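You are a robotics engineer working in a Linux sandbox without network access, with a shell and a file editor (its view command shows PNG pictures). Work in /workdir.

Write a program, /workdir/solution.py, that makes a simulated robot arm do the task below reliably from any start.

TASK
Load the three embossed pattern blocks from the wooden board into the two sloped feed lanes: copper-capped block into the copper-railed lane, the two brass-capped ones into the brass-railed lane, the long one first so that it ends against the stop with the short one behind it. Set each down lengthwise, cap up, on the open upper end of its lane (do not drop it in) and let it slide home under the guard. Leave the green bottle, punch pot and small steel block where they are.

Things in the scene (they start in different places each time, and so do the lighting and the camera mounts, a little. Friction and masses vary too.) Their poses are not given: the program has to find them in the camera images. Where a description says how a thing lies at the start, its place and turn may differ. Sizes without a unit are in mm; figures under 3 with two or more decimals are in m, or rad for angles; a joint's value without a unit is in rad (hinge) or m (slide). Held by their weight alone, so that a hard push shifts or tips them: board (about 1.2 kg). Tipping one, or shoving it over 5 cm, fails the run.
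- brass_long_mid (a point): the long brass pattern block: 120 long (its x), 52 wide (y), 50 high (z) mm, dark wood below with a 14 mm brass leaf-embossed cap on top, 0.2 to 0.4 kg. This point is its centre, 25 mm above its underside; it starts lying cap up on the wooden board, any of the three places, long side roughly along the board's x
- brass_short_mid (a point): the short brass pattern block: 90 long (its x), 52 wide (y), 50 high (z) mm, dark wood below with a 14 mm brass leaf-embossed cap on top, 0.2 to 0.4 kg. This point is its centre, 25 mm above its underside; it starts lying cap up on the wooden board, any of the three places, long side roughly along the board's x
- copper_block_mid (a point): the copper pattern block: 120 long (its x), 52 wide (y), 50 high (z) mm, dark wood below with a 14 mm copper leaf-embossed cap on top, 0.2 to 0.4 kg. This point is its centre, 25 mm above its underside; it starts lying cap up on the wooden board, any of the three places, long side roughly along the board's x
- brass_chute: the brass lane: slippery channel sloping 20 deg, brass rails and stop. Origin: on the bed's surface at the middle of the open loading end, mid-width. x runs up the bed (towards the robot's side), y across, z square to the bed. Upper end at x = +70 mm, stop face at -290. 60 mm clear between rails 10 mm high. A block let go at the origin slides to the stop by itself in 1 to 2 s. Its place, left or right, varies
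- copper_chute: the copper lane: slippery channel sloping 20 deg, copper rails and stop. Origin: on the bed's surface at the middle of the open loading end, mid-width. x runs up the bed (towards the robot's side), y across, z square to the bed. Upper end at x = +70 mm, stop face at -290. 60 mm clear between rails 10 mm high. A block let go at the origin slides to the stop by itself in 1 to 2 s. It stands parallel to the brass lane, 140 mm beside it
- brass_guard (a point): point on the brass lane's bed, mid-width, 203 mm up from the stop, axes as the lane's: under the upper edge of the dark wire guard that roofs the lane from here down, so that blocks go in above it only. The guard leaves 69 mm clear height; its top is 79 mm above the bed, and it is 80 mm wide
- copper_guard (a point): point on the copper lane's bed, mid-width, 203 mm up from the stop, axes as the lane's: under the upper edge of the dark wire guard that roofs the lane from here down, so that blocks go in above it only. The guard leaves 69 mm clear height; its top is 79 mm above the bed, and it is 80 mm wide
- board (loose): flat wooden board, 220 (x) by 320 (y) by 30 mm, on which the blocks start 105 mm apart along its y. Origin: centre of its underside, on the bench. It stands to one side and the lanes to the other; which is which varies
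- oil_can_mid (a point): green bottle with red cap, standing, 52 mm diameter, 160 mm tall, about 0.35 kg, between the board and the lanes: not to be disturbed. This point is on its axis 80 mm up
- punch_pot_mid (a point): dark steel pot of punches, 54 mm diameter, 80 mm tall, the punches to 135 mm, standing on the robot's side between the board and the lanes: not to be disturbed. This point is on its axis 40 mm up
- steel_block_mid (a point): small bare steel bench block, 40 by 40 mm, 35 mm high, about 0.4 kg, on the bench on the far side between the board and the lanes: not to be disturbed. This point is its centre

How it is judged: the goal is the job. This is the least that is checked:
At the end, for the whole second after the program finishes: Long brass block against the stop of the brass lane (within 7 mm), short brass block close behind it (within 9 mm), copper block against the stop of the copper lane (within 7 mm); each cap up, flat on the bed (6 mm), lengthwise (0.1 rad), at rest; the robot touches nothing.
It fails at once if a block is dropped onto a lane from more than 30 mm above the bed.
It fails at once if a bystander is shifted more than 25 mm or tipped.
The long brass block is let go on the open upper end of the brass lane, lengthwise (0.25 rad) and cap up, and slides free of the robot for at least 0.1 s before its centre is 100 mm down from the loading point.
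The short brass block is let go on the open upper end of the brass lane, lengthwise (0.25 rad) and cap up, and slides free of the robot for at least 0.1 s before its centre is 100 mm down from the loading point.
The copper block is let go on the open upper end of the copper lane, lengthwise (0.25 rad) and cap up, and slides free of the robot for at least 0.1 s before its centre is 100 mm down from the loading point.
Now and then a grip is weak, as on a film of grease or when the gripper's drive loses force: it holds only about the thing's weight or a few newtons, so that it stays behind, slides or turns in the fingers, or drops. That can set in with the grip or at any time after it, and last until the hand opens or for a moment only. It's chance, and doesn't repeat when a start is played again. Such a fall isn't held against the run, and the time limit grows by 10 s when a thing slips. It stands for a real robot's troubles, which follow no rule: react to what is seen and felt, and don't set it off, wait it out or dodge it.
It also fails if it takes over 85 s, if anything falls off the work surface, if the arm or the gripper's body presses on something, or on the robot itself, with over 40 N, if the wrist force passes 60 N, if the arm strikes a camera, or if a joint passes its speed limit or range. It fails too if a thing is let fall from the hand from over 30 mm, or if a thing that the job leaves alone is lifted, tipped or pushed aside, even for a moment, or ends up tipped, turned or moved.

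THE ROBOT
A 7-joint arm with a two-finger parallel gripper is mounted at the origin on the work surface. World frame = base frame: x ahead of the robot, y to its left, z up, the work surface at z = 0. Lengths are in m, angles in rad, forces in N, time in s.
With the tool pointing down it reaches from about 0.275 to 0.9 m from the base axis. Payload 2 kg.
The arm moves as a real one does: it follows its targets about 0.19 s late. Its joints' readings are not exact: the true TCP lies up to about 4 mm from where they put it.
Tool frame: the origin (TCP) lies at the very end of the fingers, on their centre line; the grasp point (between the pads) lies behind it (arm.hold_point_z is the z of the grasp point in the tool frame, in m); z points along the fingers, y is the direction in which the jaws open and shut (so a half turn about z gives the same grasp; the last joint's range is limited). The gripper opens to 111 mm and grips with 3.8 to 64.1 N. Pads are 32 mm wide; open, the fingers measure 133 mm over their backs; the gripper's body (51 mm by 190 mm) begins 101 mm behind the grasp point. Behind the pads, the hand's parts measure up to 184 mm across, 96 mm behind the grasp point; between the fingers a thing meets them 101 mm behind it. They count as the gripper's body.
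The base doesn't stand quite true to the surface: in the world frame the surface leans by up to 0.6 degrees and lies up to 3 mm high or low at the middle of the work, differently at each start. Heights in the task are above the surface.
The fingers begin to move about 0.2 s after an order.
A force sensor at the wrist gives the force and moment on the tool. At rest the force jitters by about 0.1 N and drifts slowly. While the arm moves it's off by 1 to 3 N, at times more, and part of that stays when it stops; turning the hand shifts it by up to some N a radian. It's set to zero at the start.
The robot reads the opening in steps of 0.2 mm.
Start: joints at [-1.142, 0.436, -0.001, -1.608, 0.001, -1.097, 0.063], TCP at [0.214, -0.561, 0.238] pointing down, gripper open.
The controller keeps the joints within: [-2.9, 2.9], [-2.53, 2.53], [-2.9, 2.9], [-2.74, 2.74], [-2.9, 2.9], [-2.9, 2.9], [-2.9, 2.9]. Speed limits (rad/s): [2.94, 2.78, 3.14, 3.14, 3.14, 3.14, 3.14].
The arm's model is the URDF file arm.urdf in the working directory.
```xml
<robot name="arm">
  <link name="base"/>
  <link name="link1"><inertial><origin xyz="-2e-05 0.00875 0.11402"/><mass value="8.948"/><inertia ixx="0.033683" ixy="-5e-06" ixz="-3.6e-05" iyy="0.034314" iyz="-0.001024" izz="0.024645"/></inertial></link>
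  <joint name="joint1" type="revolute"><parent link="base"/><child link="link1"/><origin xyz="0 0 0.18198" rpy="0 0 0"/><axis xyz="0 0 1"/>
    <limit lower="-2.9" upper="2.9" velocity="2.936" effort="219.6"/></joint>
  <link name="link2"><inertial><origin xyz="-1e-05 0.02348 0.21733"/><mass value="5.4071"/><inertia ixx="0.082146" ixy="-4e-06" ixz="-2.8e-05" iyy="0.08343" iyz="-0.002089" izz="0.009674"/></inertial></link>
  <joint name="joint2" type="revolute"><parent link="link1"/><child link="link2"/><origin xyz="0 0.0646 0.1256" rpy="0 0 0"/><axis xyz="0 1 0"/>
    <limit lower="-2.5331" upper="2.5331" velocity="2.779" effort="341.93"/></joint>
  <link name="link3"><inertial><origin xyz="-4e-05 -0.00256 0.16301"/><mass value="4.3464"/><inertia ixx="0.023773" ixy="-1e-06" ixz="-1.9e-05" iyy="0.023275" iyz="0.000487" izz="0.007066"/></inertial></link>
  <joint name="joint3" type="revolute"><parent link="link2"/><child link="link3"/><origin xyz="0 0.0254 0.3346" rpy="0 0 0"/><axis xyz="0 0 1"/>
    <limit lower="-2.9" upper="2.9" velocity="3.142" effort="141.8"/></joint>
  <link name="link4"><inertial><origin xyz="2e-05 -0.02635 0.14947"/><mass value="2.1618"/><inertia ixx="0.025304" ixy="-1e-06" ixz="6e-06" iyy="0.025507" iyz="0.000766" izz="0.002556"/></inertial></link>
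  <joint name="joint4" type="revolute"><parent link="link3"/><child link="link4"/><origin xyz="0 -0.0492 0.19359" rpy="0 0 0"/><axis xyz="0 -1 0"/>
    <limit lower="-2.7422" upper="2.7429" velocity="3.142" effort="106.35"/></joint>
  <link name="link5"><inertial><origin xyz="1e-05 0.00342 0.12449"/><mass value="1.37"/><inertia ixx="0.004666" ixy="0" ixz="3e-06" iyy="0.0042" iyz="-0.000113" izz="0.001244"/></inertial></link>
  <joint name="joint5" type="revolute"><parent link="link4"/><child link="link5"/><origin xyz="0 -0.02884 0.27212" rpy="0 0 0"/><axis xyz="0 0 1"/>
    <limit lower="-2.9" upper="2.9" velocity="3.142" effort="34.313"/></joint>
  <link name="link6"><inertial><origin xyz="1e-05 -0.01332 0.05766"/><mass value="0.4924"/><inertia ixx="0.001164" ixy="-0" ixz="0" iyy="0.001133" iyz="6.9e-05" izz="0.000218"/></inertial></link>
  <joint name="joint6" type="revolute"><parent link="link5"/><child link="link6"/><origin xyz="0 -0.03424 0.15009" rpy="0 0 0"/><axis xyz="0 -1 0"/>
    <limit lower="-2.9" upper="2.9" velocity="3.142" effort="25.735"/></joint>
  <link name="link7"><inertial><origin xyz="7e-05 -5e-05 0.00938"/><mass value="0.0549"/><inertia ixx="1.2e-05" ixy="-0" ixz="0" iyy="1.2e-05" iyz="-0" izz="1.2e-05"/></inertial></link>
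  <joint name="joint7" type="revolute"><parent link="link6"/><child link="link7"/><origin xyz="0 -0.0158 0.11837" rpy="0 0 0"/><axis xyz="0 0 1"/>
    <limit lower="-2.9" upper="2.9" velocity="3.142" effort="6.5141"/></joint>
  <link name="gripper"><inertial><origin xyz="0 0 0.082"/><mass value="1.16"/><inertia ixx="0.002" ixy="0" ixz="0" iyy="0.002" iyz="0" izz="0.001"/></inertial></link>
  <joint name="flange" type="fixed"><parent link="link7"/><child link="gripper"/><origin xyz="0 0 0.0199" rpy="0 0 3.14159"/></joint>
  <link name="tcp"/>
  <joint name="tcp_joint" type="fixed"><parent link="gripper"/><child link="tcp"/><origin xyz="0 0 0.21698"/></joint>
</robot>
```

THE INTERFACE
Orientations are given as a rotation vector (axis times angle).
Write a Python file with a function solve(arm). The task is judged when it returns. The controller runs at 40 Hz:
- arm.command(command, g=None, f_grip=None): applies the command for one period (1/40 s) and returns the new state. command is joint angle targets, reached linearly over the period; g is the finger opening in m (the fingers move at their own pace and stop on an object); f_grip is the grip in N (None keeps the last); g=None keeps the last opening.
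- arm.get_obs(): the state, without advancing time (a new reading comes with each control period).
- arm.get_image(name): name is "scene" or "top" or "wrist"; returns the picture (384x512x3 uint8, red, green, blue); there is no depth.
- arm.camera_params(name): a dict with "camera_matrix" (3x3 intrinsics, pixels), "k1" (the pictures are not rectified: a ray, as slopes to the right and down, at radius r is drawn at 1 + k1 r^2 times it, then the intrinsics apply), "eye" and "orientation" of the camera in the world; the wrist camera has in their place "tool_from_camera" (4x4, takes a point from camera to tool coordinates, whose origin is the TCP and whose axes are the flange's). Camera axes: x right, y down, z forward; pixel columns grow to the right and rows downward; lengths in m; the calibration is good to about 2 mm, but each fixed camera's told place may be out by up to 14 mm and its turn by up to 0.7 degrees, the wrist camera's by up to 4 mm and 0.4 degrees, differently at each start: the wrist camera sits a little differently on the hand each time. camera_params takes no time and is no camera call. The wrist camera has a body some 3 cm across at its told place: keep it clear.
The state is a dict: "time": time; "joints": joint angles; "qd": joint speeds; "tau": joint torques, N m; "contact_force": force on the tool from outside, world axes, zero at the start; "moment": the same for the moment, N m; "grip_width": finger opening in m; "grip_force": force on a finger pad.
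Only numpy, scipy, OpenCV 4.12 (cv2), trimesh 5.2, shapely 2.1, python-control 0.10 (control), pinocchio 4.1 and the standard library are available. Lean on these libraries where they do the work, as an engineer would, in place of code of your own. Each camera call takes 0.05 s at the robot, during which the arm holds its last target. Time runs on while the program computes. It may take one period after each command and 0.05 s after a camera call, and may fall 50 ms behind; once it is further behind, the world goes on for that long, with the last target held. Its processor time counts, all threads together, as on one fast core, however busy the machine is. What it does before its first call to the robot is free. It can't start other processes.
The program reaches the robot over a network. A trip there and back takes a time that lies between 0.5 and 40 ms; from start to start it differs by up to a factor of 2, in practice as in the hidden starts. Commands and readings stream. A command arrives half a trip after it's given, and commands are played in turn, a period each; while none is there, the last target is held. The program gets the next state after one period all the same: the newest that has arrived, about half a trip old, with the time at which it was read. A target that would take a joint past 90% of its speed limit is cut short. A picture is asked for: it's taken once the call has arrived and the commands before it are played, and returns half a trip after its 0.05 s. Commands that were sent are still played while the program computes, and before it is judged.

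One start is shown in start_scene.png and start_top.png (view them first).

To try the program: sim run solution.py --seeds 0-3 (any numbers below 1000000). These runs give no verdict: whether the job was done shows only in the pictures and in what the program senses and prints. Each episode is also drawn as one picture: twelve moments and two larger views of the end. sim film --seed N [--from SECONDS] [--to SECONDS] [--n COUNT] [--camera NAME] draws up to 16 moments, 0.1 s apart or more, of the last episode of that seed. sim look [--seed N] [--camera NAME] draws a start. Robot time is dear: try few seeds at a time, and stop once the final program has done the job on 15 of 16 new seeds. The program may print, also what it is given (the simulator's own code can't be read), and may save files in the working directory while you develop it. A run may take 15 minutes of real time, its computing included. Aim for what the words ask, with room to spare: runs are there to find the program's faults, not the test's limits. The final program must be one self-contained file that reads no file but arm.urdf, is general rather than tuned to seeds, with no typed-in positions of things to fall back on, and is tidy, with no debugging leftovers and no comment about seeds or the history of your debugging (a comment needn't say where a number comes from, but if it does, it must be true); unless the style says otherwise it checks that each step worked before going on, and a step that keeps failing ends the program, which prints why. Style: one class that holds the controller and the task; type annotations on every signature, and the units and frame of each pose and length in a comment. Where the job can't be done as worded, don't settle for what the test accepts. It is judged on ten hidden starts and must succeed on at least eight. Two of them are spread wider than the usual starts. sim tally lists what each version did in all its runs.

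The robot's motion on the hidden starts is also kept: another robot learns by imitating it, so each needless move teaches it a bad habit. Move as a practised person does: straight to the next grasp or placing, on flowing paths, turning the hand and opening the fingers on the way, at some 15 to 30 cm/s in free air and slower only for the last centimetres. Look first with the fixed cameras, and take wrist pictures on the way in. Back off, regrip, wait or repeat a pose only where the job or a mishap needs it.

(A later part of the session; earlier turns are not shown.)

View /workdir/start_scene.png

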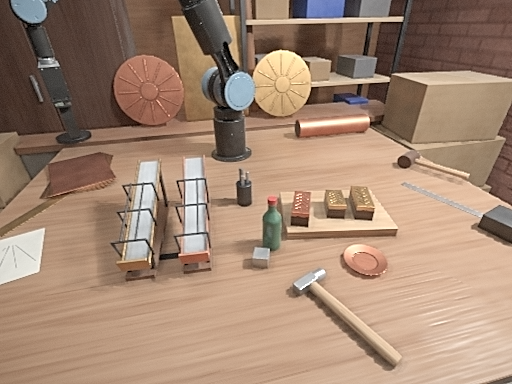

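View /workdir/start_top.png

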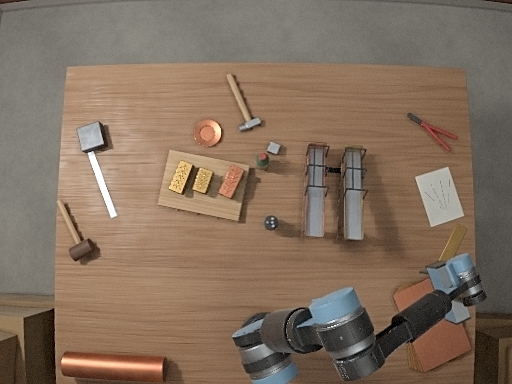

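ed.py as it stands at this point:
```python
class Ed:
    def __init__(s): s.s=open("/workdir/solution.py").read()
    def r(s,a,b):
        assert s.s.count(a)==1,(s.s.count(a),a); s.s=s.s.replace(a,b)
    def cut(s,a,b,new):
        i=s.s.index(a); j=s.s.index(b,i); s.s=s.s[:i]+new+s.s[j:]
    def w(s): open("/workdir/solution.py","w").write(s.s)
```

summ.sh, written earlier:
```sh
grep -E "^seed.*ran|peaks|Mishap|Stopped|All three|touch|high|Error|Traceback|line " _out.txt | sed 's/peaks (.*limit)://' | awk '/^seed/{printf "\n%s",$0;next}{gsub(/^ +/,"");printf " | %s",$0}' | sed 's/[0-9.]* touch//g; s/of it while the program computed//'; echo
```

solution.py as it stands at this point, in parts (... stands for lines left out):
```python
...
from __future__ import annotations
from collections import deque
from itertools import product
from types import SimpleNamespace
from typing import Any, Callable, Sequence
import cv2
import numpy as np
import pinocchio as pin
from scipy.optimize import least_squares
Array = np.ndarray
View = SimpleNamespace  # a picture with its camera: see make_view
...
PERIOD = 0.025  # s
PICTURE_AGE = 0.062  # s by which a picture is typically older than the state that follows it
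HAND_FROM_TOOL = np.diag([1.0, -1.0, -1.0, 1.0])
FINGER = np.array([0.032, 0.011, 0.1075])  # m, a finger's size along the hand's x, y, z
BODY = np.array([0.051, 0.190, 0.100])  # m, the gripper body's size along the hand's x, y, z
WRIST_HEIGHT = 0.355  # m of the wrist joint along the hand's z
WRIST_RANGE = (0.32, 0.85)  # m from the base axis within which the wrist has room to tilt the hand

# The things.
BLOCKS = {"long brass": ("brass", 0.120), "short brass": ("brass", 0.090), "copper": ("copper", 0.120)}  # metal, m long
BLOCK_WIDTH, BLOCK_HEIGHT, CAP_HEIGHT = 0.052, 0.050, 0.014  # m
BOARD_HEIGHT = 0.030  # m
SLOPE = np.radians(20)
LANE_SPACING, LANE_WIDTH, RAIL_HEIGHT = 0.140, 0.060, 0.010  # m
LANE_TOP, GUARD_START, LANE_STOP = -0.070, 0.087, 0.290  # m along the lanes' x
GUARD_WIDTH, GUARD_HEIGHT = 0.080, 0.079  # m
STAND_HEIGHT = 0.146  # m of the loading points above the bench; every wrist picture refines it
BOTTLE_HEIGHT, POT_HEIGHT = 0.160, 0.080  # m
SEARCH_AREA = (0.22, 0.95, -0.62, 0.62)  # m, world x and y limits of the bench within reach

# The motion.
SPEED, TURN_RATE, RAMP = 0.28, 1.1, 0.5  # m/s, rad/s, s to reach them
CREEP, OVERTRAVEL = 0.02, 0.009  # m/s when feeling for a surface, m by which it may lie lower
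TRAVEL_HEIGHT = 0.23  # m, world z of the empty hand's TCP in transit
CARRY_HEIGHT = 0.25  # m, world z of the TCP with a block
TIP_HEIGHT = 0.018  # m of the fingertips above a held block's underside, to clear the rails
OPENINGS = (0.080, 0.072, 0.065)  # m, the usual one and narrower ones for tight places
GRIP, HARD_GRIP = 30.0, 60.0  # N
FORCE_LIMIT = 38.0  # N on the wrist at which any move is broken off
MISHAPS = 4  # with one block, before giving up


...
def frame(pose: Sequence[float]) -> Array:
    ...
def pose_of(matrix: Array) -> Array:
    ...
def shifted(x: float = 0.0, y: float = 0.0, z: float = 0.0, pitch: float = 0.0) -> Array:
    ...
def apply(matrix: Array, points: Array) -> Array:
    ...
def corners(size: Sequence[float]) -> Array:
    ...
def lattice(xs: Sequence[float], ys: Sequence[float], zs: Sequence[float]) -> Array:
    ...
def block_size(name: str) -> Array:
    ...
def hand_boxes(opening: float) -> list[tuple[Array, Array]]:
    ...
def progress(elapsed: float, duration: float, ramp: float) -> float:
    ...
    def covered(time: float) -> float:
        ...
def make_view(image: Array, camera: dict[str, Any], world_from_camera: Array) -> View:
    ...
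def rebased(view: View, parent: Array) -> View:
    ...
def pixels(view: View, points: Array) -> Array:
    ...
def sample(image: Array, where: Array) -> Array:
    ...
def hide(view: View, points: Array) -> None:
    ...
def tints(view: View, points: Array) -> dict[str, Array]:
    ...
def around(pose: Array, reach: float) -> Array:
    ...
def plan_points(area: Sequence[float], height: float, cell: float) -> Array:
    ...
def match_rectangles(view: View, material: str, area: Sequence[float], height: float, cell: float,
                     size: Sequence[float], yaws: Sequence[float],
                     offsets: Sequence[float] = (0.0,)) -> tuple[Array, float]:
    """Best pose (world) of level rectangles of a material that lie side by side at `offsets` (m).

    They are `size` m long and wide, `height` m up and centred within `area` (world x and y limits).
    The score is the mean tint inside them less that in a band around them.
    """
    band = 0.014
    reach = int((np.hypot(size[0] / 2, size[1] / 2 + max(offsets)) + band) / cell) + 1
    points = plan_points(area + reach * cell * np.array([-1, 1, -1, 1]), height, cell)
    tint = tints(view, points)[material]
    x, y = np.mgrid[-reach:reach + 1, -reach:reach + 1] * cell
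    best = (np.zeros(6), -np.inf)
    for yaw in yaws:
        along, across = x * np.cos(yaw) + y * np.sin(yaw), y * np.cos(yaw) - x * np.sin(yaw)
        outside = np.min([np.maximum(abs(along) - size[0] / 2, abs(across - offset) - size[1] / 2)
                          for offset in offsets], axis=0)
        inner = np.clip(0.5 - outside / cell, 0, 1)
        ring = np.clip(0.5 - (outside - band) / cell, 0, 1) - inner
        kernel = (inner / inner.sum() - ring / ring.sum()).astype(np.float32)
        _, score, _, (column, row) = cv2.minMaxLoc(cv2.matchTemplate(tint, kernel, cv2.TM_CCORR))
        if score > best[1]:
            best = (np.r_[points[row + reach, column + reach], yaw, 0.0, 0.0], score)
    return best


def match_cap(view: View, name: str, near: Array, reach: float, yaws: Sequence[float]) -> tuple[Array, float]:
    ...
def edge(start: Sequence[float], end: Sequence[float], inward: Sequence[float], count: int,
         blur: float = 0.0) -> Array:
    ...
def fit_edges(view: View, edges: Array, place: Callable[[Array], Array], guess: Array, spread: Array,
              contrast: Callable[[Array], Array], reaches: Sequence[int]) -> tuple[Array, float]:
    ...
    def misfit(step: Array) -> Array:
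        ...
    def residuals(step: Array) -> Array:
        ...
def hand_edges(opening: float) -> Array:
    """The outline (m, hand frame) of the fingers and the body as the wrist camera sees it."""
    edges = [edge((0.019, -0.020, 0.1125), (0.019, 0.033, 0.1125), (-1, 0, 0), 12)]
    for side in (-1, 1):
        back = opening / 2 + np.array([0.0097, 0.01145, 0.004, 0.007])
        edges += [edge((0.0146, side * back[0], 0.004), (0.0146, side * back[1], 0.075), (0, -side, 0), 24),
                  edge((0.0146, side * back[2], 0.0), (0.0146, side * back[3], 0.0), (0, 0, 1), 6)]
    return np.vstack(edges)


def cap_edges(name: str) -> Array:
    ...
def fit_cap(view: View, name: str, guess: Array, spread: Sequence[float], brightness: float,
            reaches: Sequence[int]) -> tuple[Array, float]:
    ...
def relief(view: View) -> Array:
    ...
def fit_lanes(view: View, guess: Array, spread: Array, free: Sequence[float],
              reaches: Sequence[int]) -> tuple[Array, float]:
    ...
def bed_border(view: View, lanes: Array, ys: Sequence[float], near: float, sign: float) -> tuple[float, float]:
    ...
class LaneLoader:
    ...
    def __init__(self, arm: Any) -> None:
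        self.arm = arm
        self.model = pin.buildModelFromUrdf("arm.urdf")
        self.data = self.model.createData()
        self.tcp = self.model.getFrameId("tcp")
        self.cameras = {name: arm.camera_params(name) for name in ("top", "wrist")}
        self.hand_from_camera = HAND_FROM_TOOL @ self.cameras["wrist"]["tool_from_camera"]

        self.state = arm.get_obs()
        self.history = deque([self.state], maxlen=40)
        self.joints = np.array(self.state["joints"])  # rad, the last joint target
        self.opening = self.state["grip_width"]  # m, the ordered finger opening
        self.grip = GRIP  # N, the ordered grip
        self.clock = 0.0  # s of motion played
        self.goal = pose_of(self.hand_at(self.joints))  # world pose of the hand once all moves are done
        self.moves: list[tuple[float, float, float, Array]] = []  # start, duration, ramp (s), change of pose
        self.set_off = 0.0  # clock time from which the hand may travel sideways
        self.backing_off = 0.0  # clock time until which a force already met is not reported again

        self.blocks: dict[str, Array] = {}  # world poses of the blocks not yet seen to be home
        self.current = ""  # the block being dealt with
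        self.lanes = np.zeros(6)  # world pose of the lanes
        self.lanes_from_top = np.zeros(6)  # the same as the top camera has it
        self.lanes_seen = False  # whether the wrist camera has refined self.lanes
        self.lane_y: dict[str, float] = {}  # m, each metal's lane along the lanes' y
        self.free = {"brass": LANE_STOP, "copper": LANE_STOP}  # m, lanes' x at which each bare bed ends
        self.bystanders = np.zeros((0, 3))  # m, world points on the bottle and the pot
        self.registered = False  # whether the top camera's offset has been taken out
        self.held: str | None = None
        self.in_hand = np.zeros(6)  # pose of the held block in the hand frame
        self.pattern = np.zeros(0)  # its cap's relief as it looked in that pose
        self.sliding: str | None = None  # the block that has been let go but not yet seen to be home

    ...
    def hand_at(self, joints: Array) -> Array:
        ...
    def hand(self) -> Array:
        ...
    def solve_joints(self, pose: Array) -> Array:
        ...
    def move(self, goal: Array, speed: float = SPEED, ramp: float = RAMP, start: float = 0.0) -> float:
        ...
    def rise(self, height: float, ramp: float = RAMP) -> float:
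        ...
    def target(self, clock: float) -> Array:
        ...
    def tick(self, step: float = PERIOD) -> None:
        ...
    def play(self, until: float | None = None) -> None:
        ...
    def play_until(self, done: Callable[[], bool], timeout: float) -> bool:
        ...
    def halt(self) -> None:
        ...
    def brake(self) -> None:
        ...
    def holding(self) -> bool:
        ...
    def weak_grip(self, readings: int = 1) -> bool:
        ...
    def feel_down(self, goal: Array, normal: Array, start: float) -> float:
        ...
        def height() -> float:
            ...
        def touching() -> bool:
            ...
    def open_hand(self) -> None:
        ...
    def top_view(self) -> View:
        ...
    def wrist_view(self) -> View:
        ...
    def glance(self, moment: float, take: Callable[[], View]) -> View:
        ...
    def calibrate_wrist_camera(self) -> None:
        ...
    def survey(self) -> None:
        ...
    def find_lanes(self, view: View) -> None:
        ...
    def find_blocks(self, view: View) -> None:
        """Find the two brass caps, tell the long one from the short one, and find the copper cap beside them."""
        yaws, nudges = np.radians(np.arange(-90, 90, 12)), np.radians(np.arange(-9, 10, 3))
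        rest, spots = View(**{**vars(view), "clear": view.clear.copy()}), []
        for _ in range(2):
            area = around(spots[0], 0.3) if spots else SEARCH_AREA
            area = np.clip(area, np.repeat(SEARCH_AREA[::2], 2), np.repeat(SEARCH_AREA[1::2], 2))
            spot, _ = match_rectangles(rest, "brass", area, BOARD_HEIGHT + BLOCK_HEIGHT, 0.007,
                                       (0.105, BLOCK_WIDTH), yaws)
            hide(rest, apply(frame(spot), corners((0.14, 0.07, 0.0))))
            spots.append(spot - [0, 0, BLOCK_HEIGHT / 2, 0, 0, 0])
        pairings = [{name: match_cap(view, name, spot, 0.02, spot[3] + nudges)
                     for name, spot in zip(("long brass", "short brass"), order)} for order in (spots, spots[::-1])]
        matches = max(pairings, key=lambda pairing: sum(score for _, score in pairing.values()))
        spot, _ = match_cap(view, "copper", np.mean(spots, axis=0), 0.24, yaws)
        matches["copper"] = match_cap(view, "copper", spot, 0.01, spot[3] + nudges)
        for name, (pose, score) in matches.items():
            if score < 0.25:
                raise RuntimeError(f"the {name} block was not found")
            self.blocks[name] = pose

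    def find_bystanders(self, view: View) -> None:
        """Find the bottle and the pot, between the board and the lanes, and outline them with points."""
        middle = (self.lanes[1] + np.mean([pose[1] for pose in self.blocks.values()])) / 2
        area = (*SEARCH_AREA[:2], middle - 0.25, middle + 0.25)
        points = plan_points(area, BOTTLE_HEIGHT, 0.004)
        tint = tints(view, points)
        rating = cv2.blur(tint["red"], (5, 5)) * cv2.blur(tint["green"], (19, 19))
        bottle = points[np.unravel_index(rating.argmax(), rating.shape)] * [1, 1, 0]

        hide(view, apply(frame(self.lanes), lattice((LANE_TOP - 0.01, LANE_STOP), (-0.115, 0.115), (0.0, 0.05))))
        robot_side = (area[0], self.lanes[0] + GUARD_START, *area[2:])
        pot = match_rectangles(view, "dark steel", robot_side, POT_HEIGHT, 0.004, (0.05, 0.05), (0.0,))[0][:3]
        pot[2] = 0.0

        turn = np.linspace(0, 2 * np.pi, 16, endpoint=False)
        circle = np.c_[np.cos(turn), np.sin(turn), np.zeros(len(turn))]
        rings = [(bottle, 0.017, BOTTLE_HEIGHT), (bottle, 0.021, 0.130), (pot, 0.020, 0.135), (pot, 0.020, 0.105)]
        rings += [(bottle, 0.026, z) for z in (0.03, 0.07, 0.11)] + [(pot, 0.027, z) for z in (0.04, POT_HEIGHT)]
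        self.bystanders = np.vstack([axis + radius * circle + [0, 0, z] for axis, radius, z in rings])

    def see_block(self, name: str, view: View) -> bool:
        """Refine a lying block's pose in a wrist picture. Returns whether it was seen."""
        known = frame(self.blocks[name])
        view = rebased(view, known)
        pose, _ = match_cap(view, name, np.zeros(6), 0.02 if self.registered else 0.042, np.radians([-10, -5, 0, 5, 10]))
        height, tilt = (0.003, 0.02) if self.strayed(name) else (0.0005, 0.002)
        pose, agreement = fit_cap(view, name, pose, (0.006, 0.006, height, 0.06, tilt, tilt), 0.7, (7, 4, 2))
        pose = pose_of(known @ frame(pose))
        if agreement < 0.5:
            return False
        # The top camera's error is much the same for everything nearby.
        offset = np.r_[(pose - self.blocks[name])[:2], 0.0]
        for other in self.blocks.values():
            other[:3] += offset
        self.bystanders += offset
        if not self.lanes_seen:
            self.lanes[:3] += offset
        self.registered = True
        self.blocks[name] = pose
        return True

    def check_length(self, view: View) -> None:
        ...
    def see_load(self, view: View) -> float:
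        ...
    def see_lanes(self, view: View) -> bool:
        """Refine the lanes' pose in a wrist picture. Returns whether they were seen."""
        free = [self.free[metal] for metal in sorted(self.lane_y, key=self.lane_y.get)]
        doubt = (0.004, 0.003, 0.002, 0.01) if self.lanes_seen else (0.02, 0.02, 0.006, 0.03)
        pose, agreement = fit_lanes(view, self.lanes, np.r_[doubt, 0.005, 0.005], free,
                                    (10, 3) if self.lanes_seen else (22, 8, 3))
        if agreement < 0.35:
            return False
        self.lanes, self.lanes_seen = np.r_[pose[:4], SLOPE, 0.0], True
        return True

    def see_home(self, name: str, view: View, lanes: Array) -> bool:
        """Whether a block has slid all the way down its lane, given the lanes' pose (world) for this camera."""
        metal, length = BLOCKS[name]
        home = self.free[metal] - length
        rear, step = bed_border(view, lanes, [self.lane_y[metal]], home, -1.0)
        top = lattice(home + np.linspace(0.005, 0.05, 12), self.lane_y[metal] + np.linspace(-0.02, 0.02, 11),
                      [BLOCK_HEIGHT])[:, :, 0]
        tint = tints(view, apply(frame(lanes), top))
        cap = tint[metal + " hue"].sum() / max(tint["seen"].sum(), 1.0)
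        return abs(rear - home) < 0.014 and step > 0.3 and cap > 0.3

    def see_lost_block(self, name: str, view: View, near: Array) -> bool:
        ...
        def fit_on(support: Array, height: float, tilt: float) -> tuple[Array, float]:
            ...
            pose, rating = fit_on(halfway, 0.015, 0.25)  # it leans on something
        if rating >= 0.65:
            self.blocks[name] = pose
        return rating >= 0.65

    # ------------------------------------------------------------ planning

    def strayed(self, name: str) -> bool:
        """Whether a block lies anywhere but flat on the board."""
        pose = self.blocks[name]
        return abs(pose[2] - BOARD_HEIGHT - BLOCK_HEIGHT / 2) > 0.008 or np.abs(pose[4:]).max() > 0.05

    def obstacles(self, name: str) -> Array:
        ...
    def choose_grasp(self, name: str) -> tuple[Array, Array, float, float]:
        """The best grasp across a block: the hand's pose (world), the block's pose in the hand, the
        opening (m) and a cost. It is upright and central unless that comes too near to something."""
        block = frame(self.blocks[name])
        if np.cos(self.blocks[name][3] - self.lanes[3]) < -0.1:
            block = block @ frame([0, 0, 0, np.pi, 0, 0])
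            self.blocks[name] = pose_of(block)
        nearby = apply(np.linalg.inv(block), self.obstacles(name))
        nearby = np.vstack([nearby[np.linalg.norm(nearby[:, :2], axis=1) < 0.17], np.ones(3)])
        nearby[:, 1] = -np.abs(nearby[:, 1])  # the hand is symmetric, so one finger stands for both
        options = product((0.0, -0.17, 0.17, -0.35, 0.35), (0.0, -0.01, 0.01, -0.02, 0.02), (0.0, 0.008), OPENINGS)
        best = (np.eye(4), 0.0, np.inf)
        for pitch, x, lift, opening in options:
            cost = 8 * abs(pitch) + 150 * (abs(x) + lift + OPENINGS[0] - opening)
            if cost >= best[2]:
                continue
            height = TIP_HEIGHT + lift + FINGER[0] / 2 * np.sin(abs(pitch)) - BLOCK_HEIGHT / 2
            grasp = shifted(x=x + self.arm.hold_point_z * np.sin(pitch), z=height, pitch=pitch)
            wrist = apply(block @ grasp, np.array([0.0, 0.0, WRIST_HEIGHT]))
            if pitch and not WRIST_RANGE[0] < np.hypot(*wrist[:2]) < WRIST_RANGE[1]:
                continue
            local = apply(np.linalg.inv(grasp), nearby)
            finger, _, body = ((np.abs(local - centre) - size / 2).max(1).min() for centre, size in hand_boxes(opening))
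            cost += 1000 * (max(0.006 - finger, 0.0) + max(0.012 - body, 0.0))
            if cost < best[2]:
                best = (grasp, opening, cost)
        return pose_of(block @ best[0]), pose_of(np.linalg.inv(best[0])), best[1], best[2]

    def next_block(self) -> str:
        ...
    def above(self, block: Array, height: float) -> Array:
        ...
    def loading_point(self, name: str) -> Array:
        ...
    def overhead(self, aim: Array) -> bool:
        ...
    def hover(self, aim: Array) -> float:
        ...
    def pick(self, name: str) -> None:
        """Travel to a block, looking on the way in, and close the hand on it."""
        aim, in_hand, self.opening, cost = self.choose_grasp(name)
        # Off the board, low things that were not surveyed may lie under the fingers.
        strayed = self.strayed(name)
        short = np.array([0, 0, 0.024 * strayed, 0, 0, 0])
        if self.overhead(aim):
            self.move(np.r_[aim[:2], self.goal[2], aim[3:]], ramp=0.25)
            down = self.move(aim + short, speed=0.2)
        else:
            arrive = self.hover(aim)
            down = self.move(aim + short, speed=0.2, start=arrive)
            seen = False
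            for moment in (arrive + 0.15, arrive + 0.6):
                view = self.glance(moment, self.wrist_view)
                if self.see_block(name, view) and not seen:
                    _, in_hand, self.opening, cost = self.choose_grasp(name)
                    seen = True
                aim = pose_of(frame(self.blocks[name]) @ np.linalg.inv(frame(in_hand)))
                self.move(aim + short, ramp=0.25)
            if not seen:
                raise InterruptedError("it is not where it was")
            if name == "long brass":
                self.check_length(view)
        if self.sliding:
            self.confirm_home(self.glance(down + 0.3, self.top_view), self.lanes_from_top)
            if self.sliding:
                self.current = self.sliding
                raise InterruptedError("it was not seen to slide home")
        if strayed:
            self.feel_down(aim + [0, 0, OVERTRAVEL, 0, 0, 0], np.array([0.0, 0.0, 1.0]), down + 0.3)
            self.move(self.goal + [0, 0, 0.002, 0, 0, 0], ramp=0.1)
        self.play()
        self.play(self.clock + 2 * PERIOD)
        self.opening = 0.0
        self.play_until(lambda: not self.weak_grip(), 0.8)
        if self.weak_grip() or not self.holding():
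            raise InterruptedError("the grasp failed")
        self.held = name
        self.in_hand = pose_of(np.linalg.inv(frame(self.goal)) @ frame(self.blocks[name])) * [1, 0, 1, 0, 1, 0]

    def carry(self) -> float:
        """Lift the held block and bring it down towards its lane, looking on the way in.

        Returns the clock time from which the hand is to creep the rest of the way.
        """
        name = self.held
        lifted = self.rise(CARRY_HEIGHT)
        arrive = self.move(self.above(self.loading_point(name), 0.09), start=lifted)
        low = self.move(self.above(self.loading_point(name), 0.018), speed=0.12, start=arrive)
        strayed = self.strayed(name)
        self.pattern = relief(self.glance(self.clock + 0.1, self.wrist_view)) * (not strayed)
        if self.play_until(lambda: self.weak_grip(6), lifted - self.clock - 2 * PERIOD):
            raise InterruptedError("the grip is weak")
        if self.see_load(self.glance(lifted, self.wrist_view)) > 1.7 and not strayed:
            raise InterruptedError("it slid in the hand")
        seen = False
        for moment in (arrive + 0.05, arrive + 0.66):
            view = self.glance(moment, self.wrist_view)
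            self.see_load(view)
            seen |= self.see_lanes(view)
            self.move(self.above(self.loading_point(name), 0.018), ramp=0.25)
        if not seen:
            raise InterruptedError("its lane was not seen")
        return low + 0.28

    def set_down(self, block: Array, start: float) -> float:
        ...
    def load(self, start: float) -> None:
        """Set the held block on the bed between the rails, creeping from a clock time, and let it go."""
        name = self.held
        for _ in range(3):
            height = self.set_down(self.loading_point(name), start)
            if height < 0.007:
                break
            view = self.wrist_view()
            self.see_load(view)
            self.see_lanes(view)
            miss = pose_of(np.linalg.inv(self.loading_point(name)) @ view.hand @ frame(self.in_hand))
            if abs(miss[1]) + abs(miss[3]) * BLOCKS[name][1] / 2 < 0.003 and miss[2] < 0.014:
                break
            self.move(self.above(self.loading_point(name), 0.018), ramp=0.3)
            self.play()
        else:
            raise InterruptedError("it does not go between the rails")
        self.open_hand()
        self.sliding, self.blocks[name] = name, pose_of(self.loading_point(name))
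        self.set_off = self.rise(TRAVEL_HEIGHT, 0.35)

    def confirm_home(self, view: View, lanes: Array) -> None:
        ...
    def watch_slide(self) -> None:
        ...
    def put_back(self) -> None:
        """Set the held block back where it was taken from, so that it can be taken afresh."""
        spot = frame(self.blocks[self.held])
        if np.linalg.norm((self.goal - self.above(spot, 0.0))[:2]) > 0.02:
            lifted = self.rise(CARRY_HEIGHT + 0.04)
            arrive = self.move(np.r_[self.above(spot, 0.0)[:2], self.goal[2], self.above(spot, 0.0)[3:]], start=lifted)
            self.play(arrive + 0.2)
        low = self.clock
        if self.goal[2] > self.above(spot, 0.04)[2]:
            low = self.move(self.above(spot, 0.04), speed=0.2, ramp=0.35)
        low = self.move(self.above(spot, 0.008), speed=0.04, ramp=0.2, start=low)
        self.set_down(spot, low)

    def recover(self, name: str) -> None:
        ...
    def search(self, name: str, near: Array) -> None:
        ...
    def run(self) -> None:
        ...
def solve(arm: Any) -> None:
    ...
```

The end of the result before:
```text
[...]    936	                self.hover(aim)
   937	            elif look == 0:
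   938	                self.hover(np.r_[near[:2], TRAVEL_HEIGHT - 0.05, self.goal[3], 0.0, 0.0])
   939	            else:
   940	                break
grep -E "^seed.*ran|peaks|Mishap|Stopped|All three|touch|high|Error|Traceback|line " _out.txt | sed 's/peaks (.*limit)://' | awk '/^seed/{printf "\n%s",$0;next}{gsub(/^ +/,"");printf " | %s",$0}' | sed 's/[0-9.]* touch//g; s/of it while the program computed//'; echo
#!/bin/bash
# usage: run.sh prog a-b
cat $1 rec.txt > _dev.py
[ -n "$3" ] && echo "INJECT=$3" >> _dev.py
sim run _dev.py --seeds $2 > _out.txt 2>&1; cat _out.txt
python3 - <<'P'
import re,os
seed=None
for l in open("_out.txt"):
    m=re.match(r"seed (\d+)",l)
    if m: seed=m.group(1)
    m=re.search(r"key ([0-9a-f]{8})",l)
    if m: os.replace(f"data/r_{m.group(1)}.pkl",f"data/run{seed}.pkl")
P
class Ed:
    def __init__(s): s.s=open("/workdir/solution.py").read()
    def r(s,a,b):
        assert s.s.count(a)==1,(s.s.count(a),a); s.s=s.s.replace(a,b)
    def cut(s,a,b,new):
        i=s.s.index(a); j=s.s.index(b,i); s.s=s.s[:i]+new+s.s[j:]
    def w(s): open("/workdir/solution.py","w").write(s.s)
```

```bash
cd /workdir && cat -n solution.py | sed -n '704,709p;938,1000p'; awk 'length>120{print FILENAME": "FNR}' solution.py; sim tally
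```

```text
   704	        if rating < 0.65:
   705	            pose, rating = fit_on(halfway, 0.015, 0.25)  # it leans on something
   706	        if rating >= 0.65:
   707	            self.blocks[name] = pose
   708	        return rating >= 0.65
   709	
   938	                self.hover(np.r_[near[:2], TRAVEL_HEIGHT - 0.05, self.goal[3], 0.0, 0.0])
   939	            else:
   940	                break
   941	        raise RuntimeError(f"the {name} block does not lie cap up where it can be taken")
   942	
   943	    def run(self) -> None:
   944	        """Do the whole job."""
   945	        self.calibrate_wrist_camera()
   946	        self.survey()
   947	        mishaps = dict.fromkeys(BLOCKS, 0)
   948	        while self.blocks:
   949	            self.current = self.sliding if list(self.blocks) == [self.sliding] else self.next_block()
   950	            try:
   951	                if self.current == self.sliding:
   952	                    self.watch_slide()
   953	                    if self.sliding:
   954	                        raise InterruptedError("it was not seen to slide home")
   955	                else:
   956	                    self.pick(self.current)
   957	                    self.load(self.carry())
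   958	            except InterruptedError as mishap:
   959	                print(f"Mishap with the {self.current} block: {mishap}")
   960	                mishaps[self.current] += 1
   961	                if mishaps[self.current] > MISHAPS:
   962	                    raise RuntimeError(f"too many mishaps with the {self.current} block") from mishap
   963	                self.recover(self.current)
   964	        self.play(self.clock + 0.4)
   965	
   966	
   967	def solve(arm: Any) -> None:
   968	    """Load the lanes, or print why that could not be done."""
   969	    try:
   970	        LaneLoader(arm).run()
   971	        print("All three blocks are home.")
   972	    except (RuntimeError, InterruptedError) as reason:
   973	        print(f"Stopped: {reason}")
solution.py: 614
versions 1-11: 29 runs
version 12, _dev.py: 1 runs, on seeds 17; peak wrist force 8 N, highest fall 164 mm, largest shift of a thing to be left alone 0 mm
version 13, _dev.py: 1 runs, on seeds 18; peak wrist force 8 N, highest fall 59 mm, largest shift of a thing to be left alone 0 mm
version 14, _dev.py: 1 runs, on seeds 19; peak wrist force 19 N, highest fall 36 mm, largest shift of a thing to be left alone 0 mm
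version 15, _dev.py: 1 runs, on seeds 20; peak wrist force 16 N, highest fall 111 mm, largest shift of a thing to be left alone 0 mm
version 16, _dev.py: 1 runs, on seeds 21; peak wrist force 12 N, highest fall 101 mm, largest shift of a thing to be left alone 0 mm
version 17, _dev.py: 8 runs, on seeds 100-107; peak wrist force 19 N, highest fall 5 mm, largest shift of a thing to be left alone 0 mm
version 18, _dev.py: 8 runs, on seeds 107-114; peak wrist force 17 N, highest fall 6 mm, largest shift of a thing to be left alone 0 mm
version 19, _dev.py: 1 runs, on seeds 14; peak wrist force 24 N, highest fall 163 mm, largest shift of a thing to be left alone 0 mm
version 20, _dev.py: 1 runs, on seeds 17; peak wrist force 14 N, highest fall 188 mm, largest shift of a thing to be left alone 1 mm
version 21, _dev.py: 1 runs, on seeds 18; peak wrist force 10 N, highest fall 61 mm, largest shift of a thing to be left alone 0 mm
version 22, _dev.py: 1 runs, on seeds 108; peak wrist force 28 N, highest fall 57 mm, largest shift of a thing to be left alone 0 mm
version 23, _dev.py: 1 runs, on seeds 111; peak wrist force 12 N, highest fall 152 mm, largest shift of a thing to be left alone 172 mm
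The program as it stands hasn't run.
```

```bash
cd /workdir && cat rec.txt; cat show.py; ls -la data | grep -E "108|111"; python3 - <<'P'
import pickle
d=pickle.load(open("data/run108.pkl","rb"))
print(type(d), d.keys() if isinstance(d,dict) else len(d))
P
```

```bash
cd /workdir && python3 show.py 108; ls pics | grep 108
```

```text

class _Rec:
    def __init__(s,arm):
        s.a=arm; s.hold_point_z=arm.hold_point_z; s.log=[]; s.ims=[]; s.MotionError=arm.MotionError
        s.cams={}
    def command(s,q,g=None,f_grip=None):
        s.k=getattr(s,"k",None); s.n=getattr(s,"n",-1)
        inj=INJECT.get(s.n) if s.k is not None else None
        act=inj and inj[0]<=s.k*.025<inj[0]+inj[1] and g==0
        o=s.a.command(q,g=inj[2] if act else g,f_grip=inj[3] if act and len(inj)>3 else f_grip)
        if s.k is not None: s.k+=1
        if g==0 and s.k is None and o["grip_force"]>21: s.k=0; s.n+=1
        if g>0: s.k=None
        if inj and len(inj)<4 and s.k and inj[0]<=s.k*.025<inj[0]+inj[1]+.3 and o["grip_width"]>.05: o=dict(o,grip_width=.052,grip_force=30.)
        s.log.append((np.array(q),g,f_grip,o)); return o
    def get_obs(s): return s.a.get_obs()
    def camera_params(s,n):
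        s.cams[n]=s.a.camera_params(n); return s.cams[n]
    def get_image(s,n):
        o0=s.a.get_obs(); im=s.a.get_image(n); s.ims.append((n,im,len(s.log),o0,s.a.get_obs())); return im
_solve=solve
NOTES=[]
INJECT={}
_R=[None]
def NOTE(*a):
    t=_R[0].get_obs()["time"]
    f=lambda x: str((np.asarray(x)*1000).round(1).tolist()) if isinstance(x,(np.ndarray,list)) else (f"{x:.4f}" if isinstance(x,float) else str(x))
    NOTES.append((t,)+a); print(f"{t:.2f}",*map(f,a))
def solve(arm):
    import pickle,os,zlib
    r=_Rec(arm); _R[0]=r
    try: _solve(r)
    finally:
        for n in("top","scene","wrist"): r.camera_params(n)
        key="%08x"%zlib.crc32(r.cams["top"]["eye"].tobytes())
        print("key",key)
        pickle.dump(dict(log=r.log,ims=r.ims,cams=r.cams,notes=NOTES),open(f"data/r_{key}.pkl","wb"))
from util import *; import sys, matplotlib.pyplot as plt
from ex import fk
r=pickle.load(open(f"data/run{sys.argv[1]}.pkl","rb"))
ims=[i for i in r["ims"][2:]]
if len(sys.argv)>2: ims=[i for i in ims if float(sys.argv[2])<=i[4]["time"]<=float(sys.argv[3])]
O=[]
for i in ims[:20]:
    o=i[1].copy(); cv2.putText(o,f'{i[4]["time"]:.2f}',(5,375),0,.7,(255,255,0),2); O.append(o)
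if O: cv2.imwrite("z1.png",grid(O,4)[...,::-1])
t=np.array([l[3]["time"] for l in r["log"]]); P=np.array([fk(l[3]["joints"])[:3,3] for l in r["log"]])
f,a=plt.subplots(5,figsize=(16,11),sharex=True); a[0].plot(t,P[:,2]); a[1].plot(t,[l[3]["contact_force"] for l in r["log"]]); a[2].plot(t,[l[3]["grip_width"] for l in r["log"]]);a[2].plot(t,[l[3]["grip_force"]/300 for l in r["log"]])
a[3].plot(t[1:],np.linalg.norm(np.diff(P,axis=0),axis=1)/np.diff(t)); a[4].plot(t,[l[3]["moment"] for l in r["log"]])
if len(sys.argv)>2: a[0].set_xlim(float(sys.argv[2]),float(sys.argv[3]))
for x in a:x.grid()
plt.tight_layout();plt.savefig("z2.png")
-rw-r--r-- 1 agent agent 12731392 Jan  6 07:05 run108.pkl
-rw-r--r-- 1 agent agent  4878199 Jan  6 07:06 run111.pkl
-rw-r--r-- 1 agent agent 10031118 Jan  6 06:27 run2.pkl
<class 'dict'> dict_keys(['log', 'ims', 'cams', 'notes'])
```

```text
film_50_108.png
film_54_108.png
```

View /workdir/z2.png

```bash
cd /workdir && python3 - <<'P'
import pickle,numpy as np
d=pickle.load(open("data/run108.pkl","rb"))
np.set_printoptions(precision=3,suppress=True)
for n in d["notes"]: print(*n)
P
grep -n INJECT= _dev.py
```

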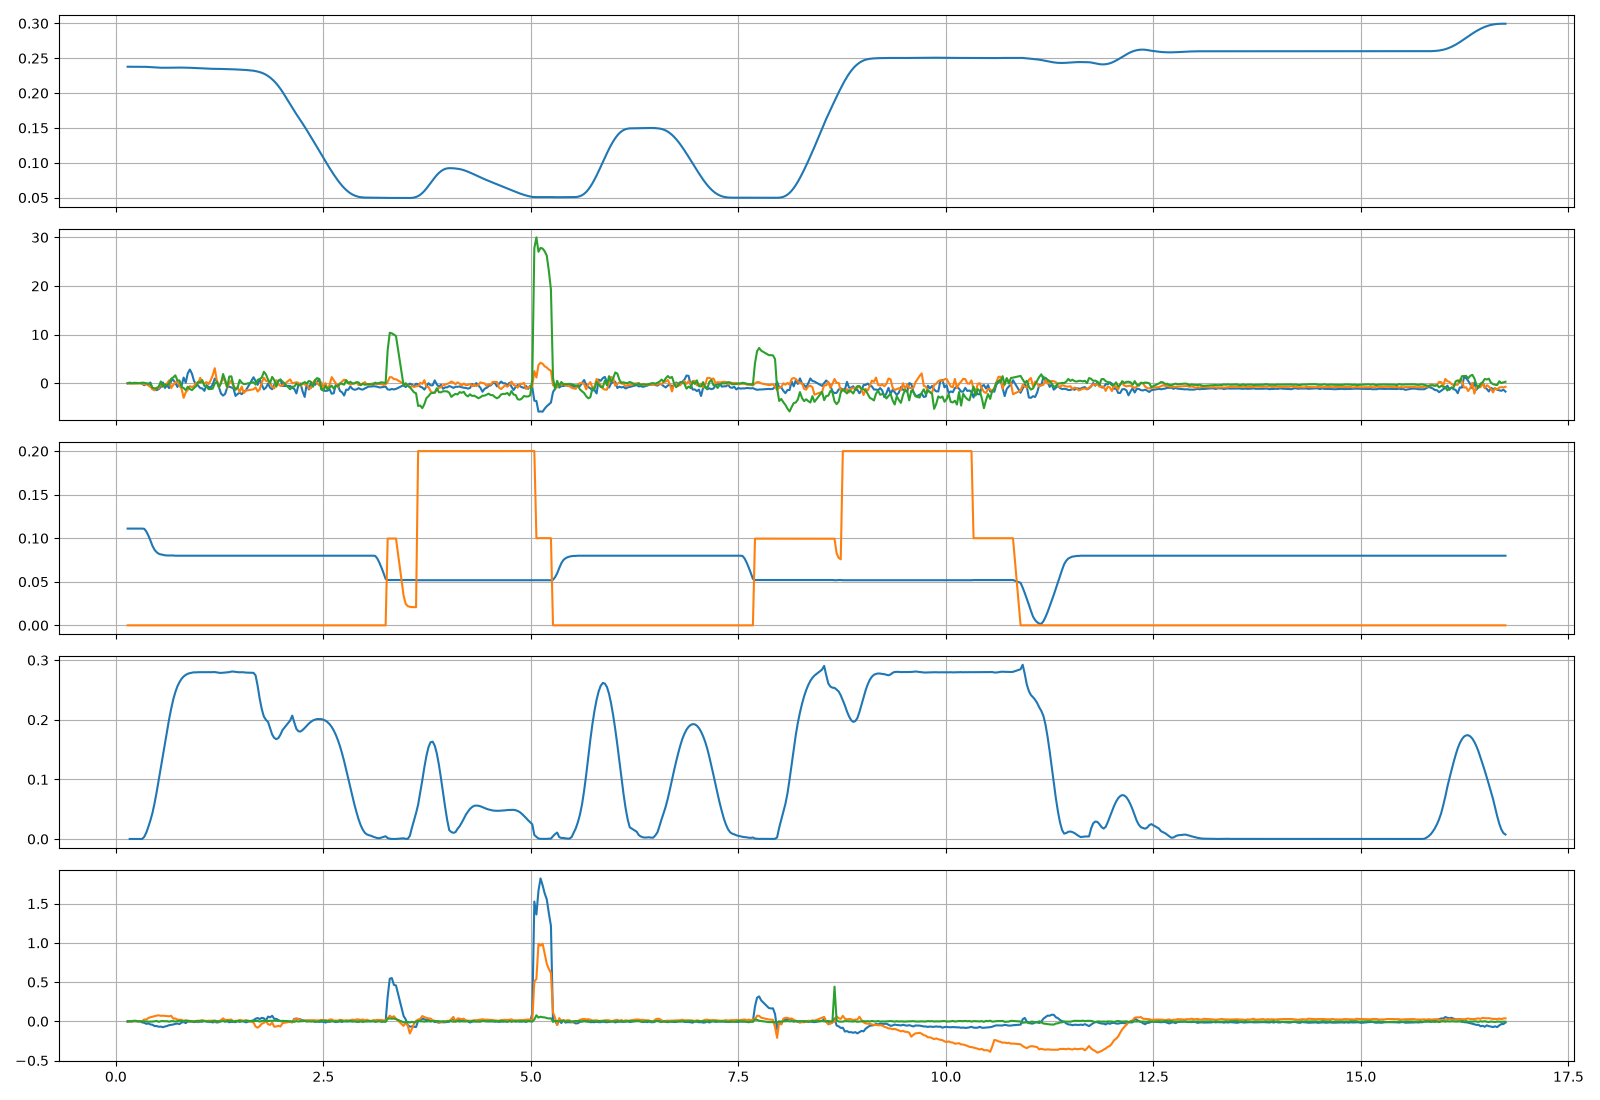

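```text
0.0583 calib [ 0.    -0.002 -0.002 -0.001  0.001 -0.001] 1.0
0.1167 lanes [ 0.526  0.252  0.146 -0.053  0.349 -0.   ] 0.7260286808013916 0.65 [np.float32(0.06761183), np.float32(-0.14572014)]
0.1167 pairings [0.9470263719558716, 1.0912463068962097]
0.1167 long brass [ 0.505 -0.227  0.055 -0.105  0.     0.   ] 0.5182878375053406
0.1167 short brass [ 0.538 -0.44   0.055  0.     0.     0.   ] 0.5729584693908691
0.1167 copper [ 0.508 -0.331  0.055 -0.419  0.     0.   ] 0.661967396736145
0.1167 bystanders [ 0.56  -0.008  0.   ] [ 0.38  -0.016  0.   ]
0.1167 grasp copper [ 0.508 -0.343  0.048 -0.419  0.     0.   ] [ 0.     0.     0.007  0.    -0.     0.   ] 0.08 0.0
1.6583 see copper [ 0.508 -0.329  0.055 -0.449 -0.     0.   ] 0.9375 [ 0.     0.012  0.    -0.03  -0.     0.   ]
1.6583 grasp copper [ 0.     0.     0.007  0.    -0.     0.   ] 0.08 0.0
2.1 see copper [ 0.508 -0.329  0.055 -0.429  0.     0.   ] 0.868421052631579 [0.    0.003 0.    0.02  0.    0.   ]
3.275 gripped 0.052041 29.887558221817017
3.5667 MISHAP
6.25 fit [ 0.51  -0.329  0.056 -0.417 -0.    -0.   ] 0.8165244460105896 0.9342105263157895
6.25 fit [ 0.51  -0.329  0.056 -0.416  0.    -0.   ] 0.8385546207427979 0.9210526315789473
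6.25 fit [ 0.646 -0.331  0.123  1.055  0.161  0.311] 0.40030574798583984 0.0
6.25 grasp copper [ 0.51  -0.329  0.049 -0.416  0.    -0.   ] [ 0.     0.     0.007  0.    -0.     0.   ] 0.08 0.0
7.7 gripped 0.052041 29.84752267599106
8.5083 relief 0.9736735820770264
10.9 relief -0.015737207606434822
10.9 load [-0.     0.     0.007  0.     0.     0.   ] 0.0 [0. 0. 0. 0. 0. 0.]
10.9 MISHAP
12.5417 home copper 0.013000000000000012 0.11414593458175659 0.003653615713119507
12.8583 home copper 0.015000000000000013 0.12268447875976562 0.01272144541144371
13.175 home copper 0.01100000000000001 0.07388961315155029 0.004691623616963625
13.4833 home copper 0.01100000000000001 0.07586121559143066 0.006215459667146206
13.8 home copper 0.01100000000000001 0.07366812229156494 0.00691346637904644
14.1167 home copper 0.015000000000000013 0.07841622829437256 0.006773472763597965
14.4333 home copper 0.009000000000000008 0.07809889316558838 0.005702831782400608
14.75 home copper 0.015000000000000013 0.08055949211120605 0.006188609637320042
15.0667 home copper 0.01100000000000001 0.0740504264831543 0.006546549499034882
15.3833 home copper 0.013000000000000012 0.07744789123535156 0.004361817613244057
15.5917 fit [ 0.736  0.221  0.04   0.105 -0.     0.   ] 0.09315894544124603 0.0
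15.5917 fit [ 0.741  0.216  0.025  0.105 -0.     0.   ] 0.09038951992988586 0.0
15.5917 fit [ 0.712  0.248  0.11  -0.09   0.349 -0.013] 0.07154431939125061 0.0
15.5917 fit [ 0.736  0.221  0.04   0.105 -0.     0.   ] 0.09315894544124603 0.0
16.8083 fit [ 0.652  0.261  0.032 -0.05   0.     0.   ] 0.07476750016212463 0.45901639344262296
16.8083 fit [ 0.646  0.261  0.025  0.384 -0.     0.   ] 0.07038096338510513 0.0
16.8083 fit [ 0.57   0.044  0.165 -1.541  0.226 -0.111] 0.10483147203922272 0.34210526315789475
16.8083 fit [ 0.65   0.26   0.036 -0.055  0.105  0.003] 0.07476750016212463 0.47540983606557374
1013:INJECT={}
1028:INJECT={0:(1.3,.075,.055),1:(1.0,.05,.055),2:(.8,.1,.054)}
```

```bash
cd /workdir && cp solution.py before_tidy.py && python3 - <<'P'
from ed import Ed
e=Ed()
e.r('BLOCK_WIDTH, BLOCK_HEIGHT, CAP_HEIGHT = 0.052, 0.050, 0.014  # m','BLOCK_WIDTH, BLOCK_HEIGHT = 0.052, 0.050  # m')
e.r('# m of the loading points above the bench; every wrist picture refines it','# m of the loading points above the bench; wrist pictures of the lanes refine it')
e.r('''TIP_HEIGHT = 0.018''','''ENTRY_HEIGHT, CREEP_HEIGHT = 0.09, 0.018  # m of a held block above its bed, where it starts down and where it creeps
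TIP_HEIGHT = 0.018''')
e.r('''        self.held: str | None = None
''','''        self.held: str | None = None  # the block in the hand
''')
e.r('''        pose, _ = match_cap(view, name, np.zeros(6), 0.02 if self.registered else 0.042, np.radians([-10, -5, 0, 5, 10]))
        height, tilt = (0.003, 0.02) if self.strayed(name) else (0.0005, 0.002)
''','''        reach = 0.02 if self.registered else 0.042  # m by which the block may be off its known place
        pose, _ = match_cap(view, name, np.zeros(6), reach, np.radians([-10, -5, 0, 5, 10]))
        height, tilt = (0.003, 0.02) if self.strayed(name) else (0.0005, 0.002)  # m and rad of doubt
''')
e.r('''    band = 0.014
''','''    band = 0.014  # m wide
''')
e.r('''        back = opening / 2 + np.array([0.0097, 0.01145, 0.004, 0.007])
''','''        back = opening / 2 + np.array([0.0097, 0.01145, 0.004, 0.007])  # m along y: ends of the back and of the tip
''')
# the end-for-end choice is made once, when a block is found
e.r('''        block = frame(self.blocks[name])
        if np.cos(self.blocks[name][3] - self.lanes[3]) < -0.1:
            block = block @ frame([0, 0, 0, np.pi, 0, 0])
            self.blocks[name] = pose_of(block)
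''','''        block = frame(self.blocks[name])
''')
e.r('''                raise RuntimeError(f"the {name} block was not found")
            self.blocks[name] = pose
''','''                raise RuntimeError(f"the {name} block was not found")
            self.blocks[name] = self.facing_lanes(pose)
''')
e.r('''        if rating >= 0.65:
            self.blocks[name] = pose
''','''        if rating >= 0.65:
            self.blocks[name] = self.facing_lanes(pose)
''')
e.r('''    def strayed(self, name: str) -> bool:''','''    def facing_lanes(self, pose: Array) -> Array:
        """A block's pose (world), taken end for end if it then has less far to turn into its lane."""
        if np.cos(pose[3] - self.lanes[3]) > -0.1:
            return pose
        return pose_of(frame(pose) @ frame([0, 0, 0, np.pi, 0, 0]))

    def strayed(self, name: str) -> bool:''')
e.r('''        options = product((0.0, -0.17''','''        # The hand's pitch (rad), its shift along the block (m), its lift (m) and the opening (m).
        options = product((0.0, -0.17''')
e.r('''aim, in_hand, self.opening, cost = self.choose_grasp(name)
        # Off''','''aim, in_hand, self.opening, _ = self.choose_grasp(name)
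        # Off''')
e.r('_, in_hand, self.opening, cost = self.choose_grasp(name)','_, in_hand, self.opening, _ = self.choose_grasp(name)')
e.r('''        short = np.array([0, 0, 0.024 * strayed, 0, 0, 0])
''','''        short = np.array([0, 0, 0.024 * strayed, 0, 0, 0])  # m up the world's z, to be covered by feel
''')
e.r('self.above(self.loading_point(name), 0.09)','self.above(self.loading_point(name), ENTRY_HEIGHT)')
e.s=e.s.replace('self.above(self.loading_point(name), 0.018)','self.above(self.loading_point(name), CREEP_HEIGHT)')
e.r('''        self.pattern = relief(self.glance(self.clock + 0.1, self.wrist_view)) * (not strayed)
''','''        # A strayed block's seat in the hand is unsure, so its pattern is blanked, which has see_load measure it.
        self.pattern = relief(self.glance(self.clock + 0.1, self.wrist_view)) * (not strayed)
''')
e.r('''            self.see_lanes(view)
            miss = pose_of(np.linalg.inv(self.loading_point(name)) @ view.hand @ frame(self.in_hand))
''','''            self.see_lanes(view)
            # The block's pose in the frame it should have: is it on the bed after all, or on a rail?
            miss = pose_of(np.linalg.inv(self.loading_point(name)) @ view.hand @ frame(self.in_hand))
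''')
e.r('''        spot = frame(self.blocks[self.held])
''','''        spot = frame(self.blocks[self.held])  # world frame; the heights above it are in m
''')
e.r('''        doubt = (0.004, 0.003, 0.002, 0.01) if self.lanes_seen else (0.02, 0.02, 0.006, 0.03)
''','''        doubt = (0.004, 0.003, 0.002, 0.01) if self.lanes_seen else (0.02, 0.02, 0.006, 0.03)  # m in x, y, z; rad
''')
e.r('''        rings = [(bottle, 0.017''','''        # Foot of the axis (m, world), radius (m) and height (m) of each ring of points.
        rings = [(bottle, 0.017''')
e.r('''        home = self.free[metal] - length
''','''        home = self.free[metal] - length  # m, lanes' x of its rear end when it is home
''')
e.w()
P
awk 'length>120{print FILENAME": "FNR}' solution.py; python3 -m pyflakes solution.py 2>&1 | head; sim run solution.py --seeds 200-203 > _out.txt 2>&1; cat _out.txt
```

```text
seed 200: ran (31.8 s, 0.05 s of it while the program computed)
  peaks (forces smoothed over 0.04 s; joint_speed as a share of its limit): {'wrist_N': 24.47, 'joint_speed': 0.26}
  printed:
    Mishap with the copper block: the grip is weak
    All three blocks are home.
seed 201: ran (25.96 s)
  peaks (forces smoothed over 0.04 s; joint_speed as a share of its limit): {'wrist_N': 17.03, 'joint_speed': 0.36}
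  printed:
    All three blocks are home.
seed 202: ran (27.59 s)
  peaks (forces smoothed over 0.04 s; joint_speed as a share of its limit): {'wrist_N': 16.52, 'joint_speed': 0.3}
  printed:
    All three blocks are home.
seed 203: ran (26.85 s)
  peaks (forces smoothed over 0.04 s; joint_speed as a share of its limit): {'wrist_N': 16.69, 'joint_speed': 0.23}
  printed:
    All three blocks are home.
seed 200 drawn, picture: /workdir/pics/film_59_200.png
seed 201 drawn, picture: /workdir/pics/film_59_201.png
seed 202 drawn, picture: /workdir/pics/film_59_202.png
seed 203 drawn, picture: /workdir/pics/film_59_203.png
4 run
```

View /workdir/pics/film_59_200.png

```bash
cd /workdir && sim run solution.py --seeds 204-207 > _out.txt 2>&1; bash summ.sh; sim tally | tail -2
```

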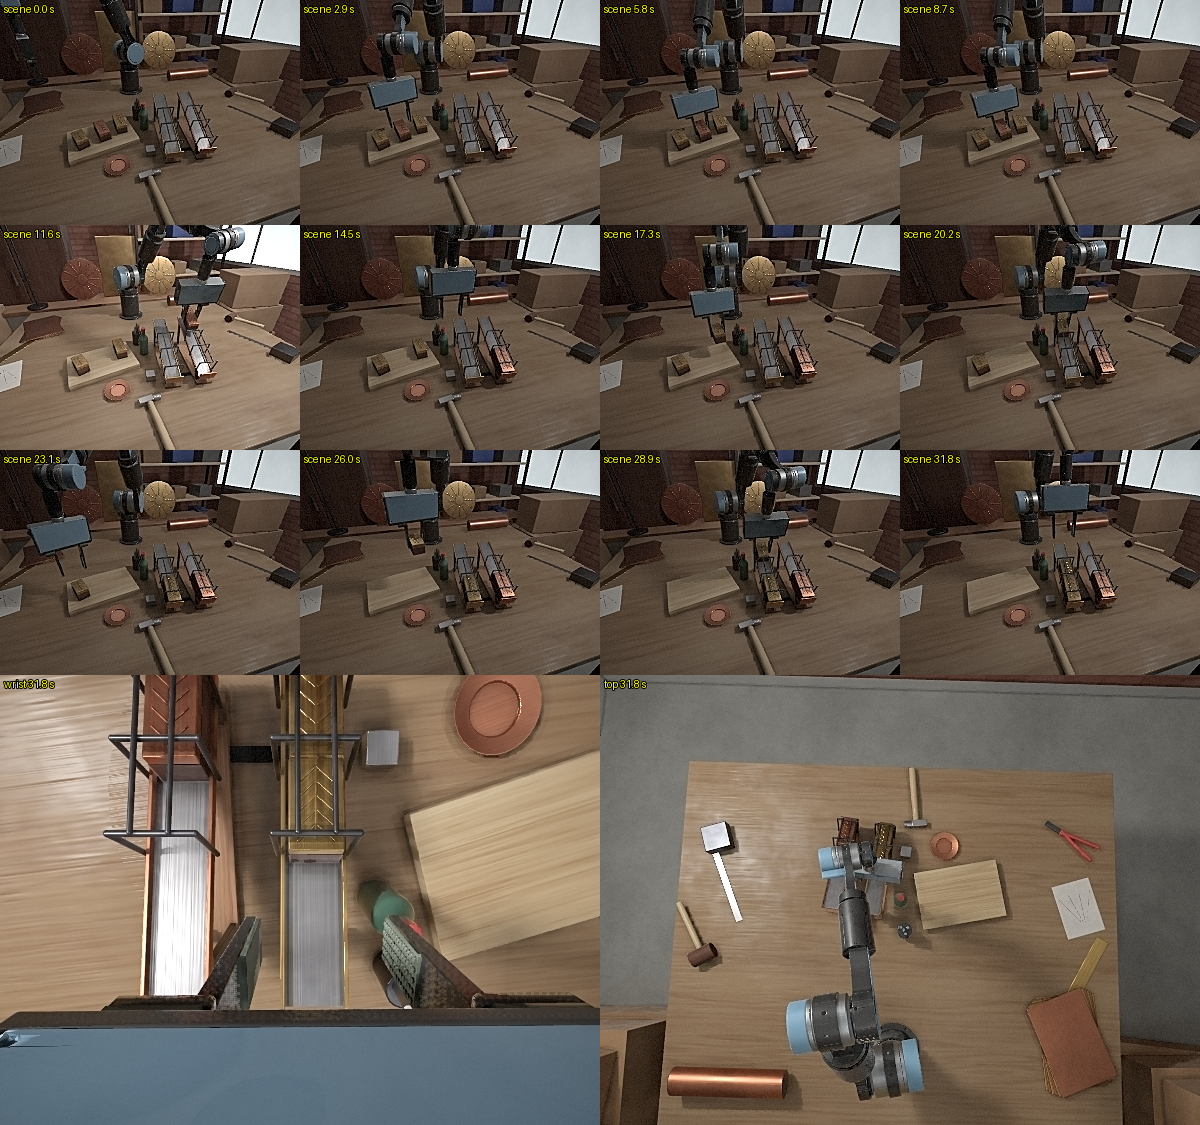

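```text

seed 204: ran (28.58 s) | {'wrist_N': 18.01, 'joint_speed': 0.29} | All three blocks are home.
seed 205: ran (27.78 s) | {'wrist_N': 16.11, 'joint_speed': 0.27} | All three blocks are home.
seed 206: ran (25.66 s) | {'wrist_N': 14.34, 'joint_speed': 0.52} | All three blocks are home.
seed 207: ran (29.05 s) | {'wrist_N': 15.18, 'joint_speed': 0.19} | All three blocks are home.
version 23, _dev.py: 1 runs, on seeds 111; peak wrist force 12 N, highest fall 152 mm, largest shift of a thing to be left alone 172 mm
version 24, solution.py as it stands: 8 runs, on seeds 200-207; peak wrist force 24 N, highest fall 6 mm, largest shift of a thing to be left alone 0 mm
```

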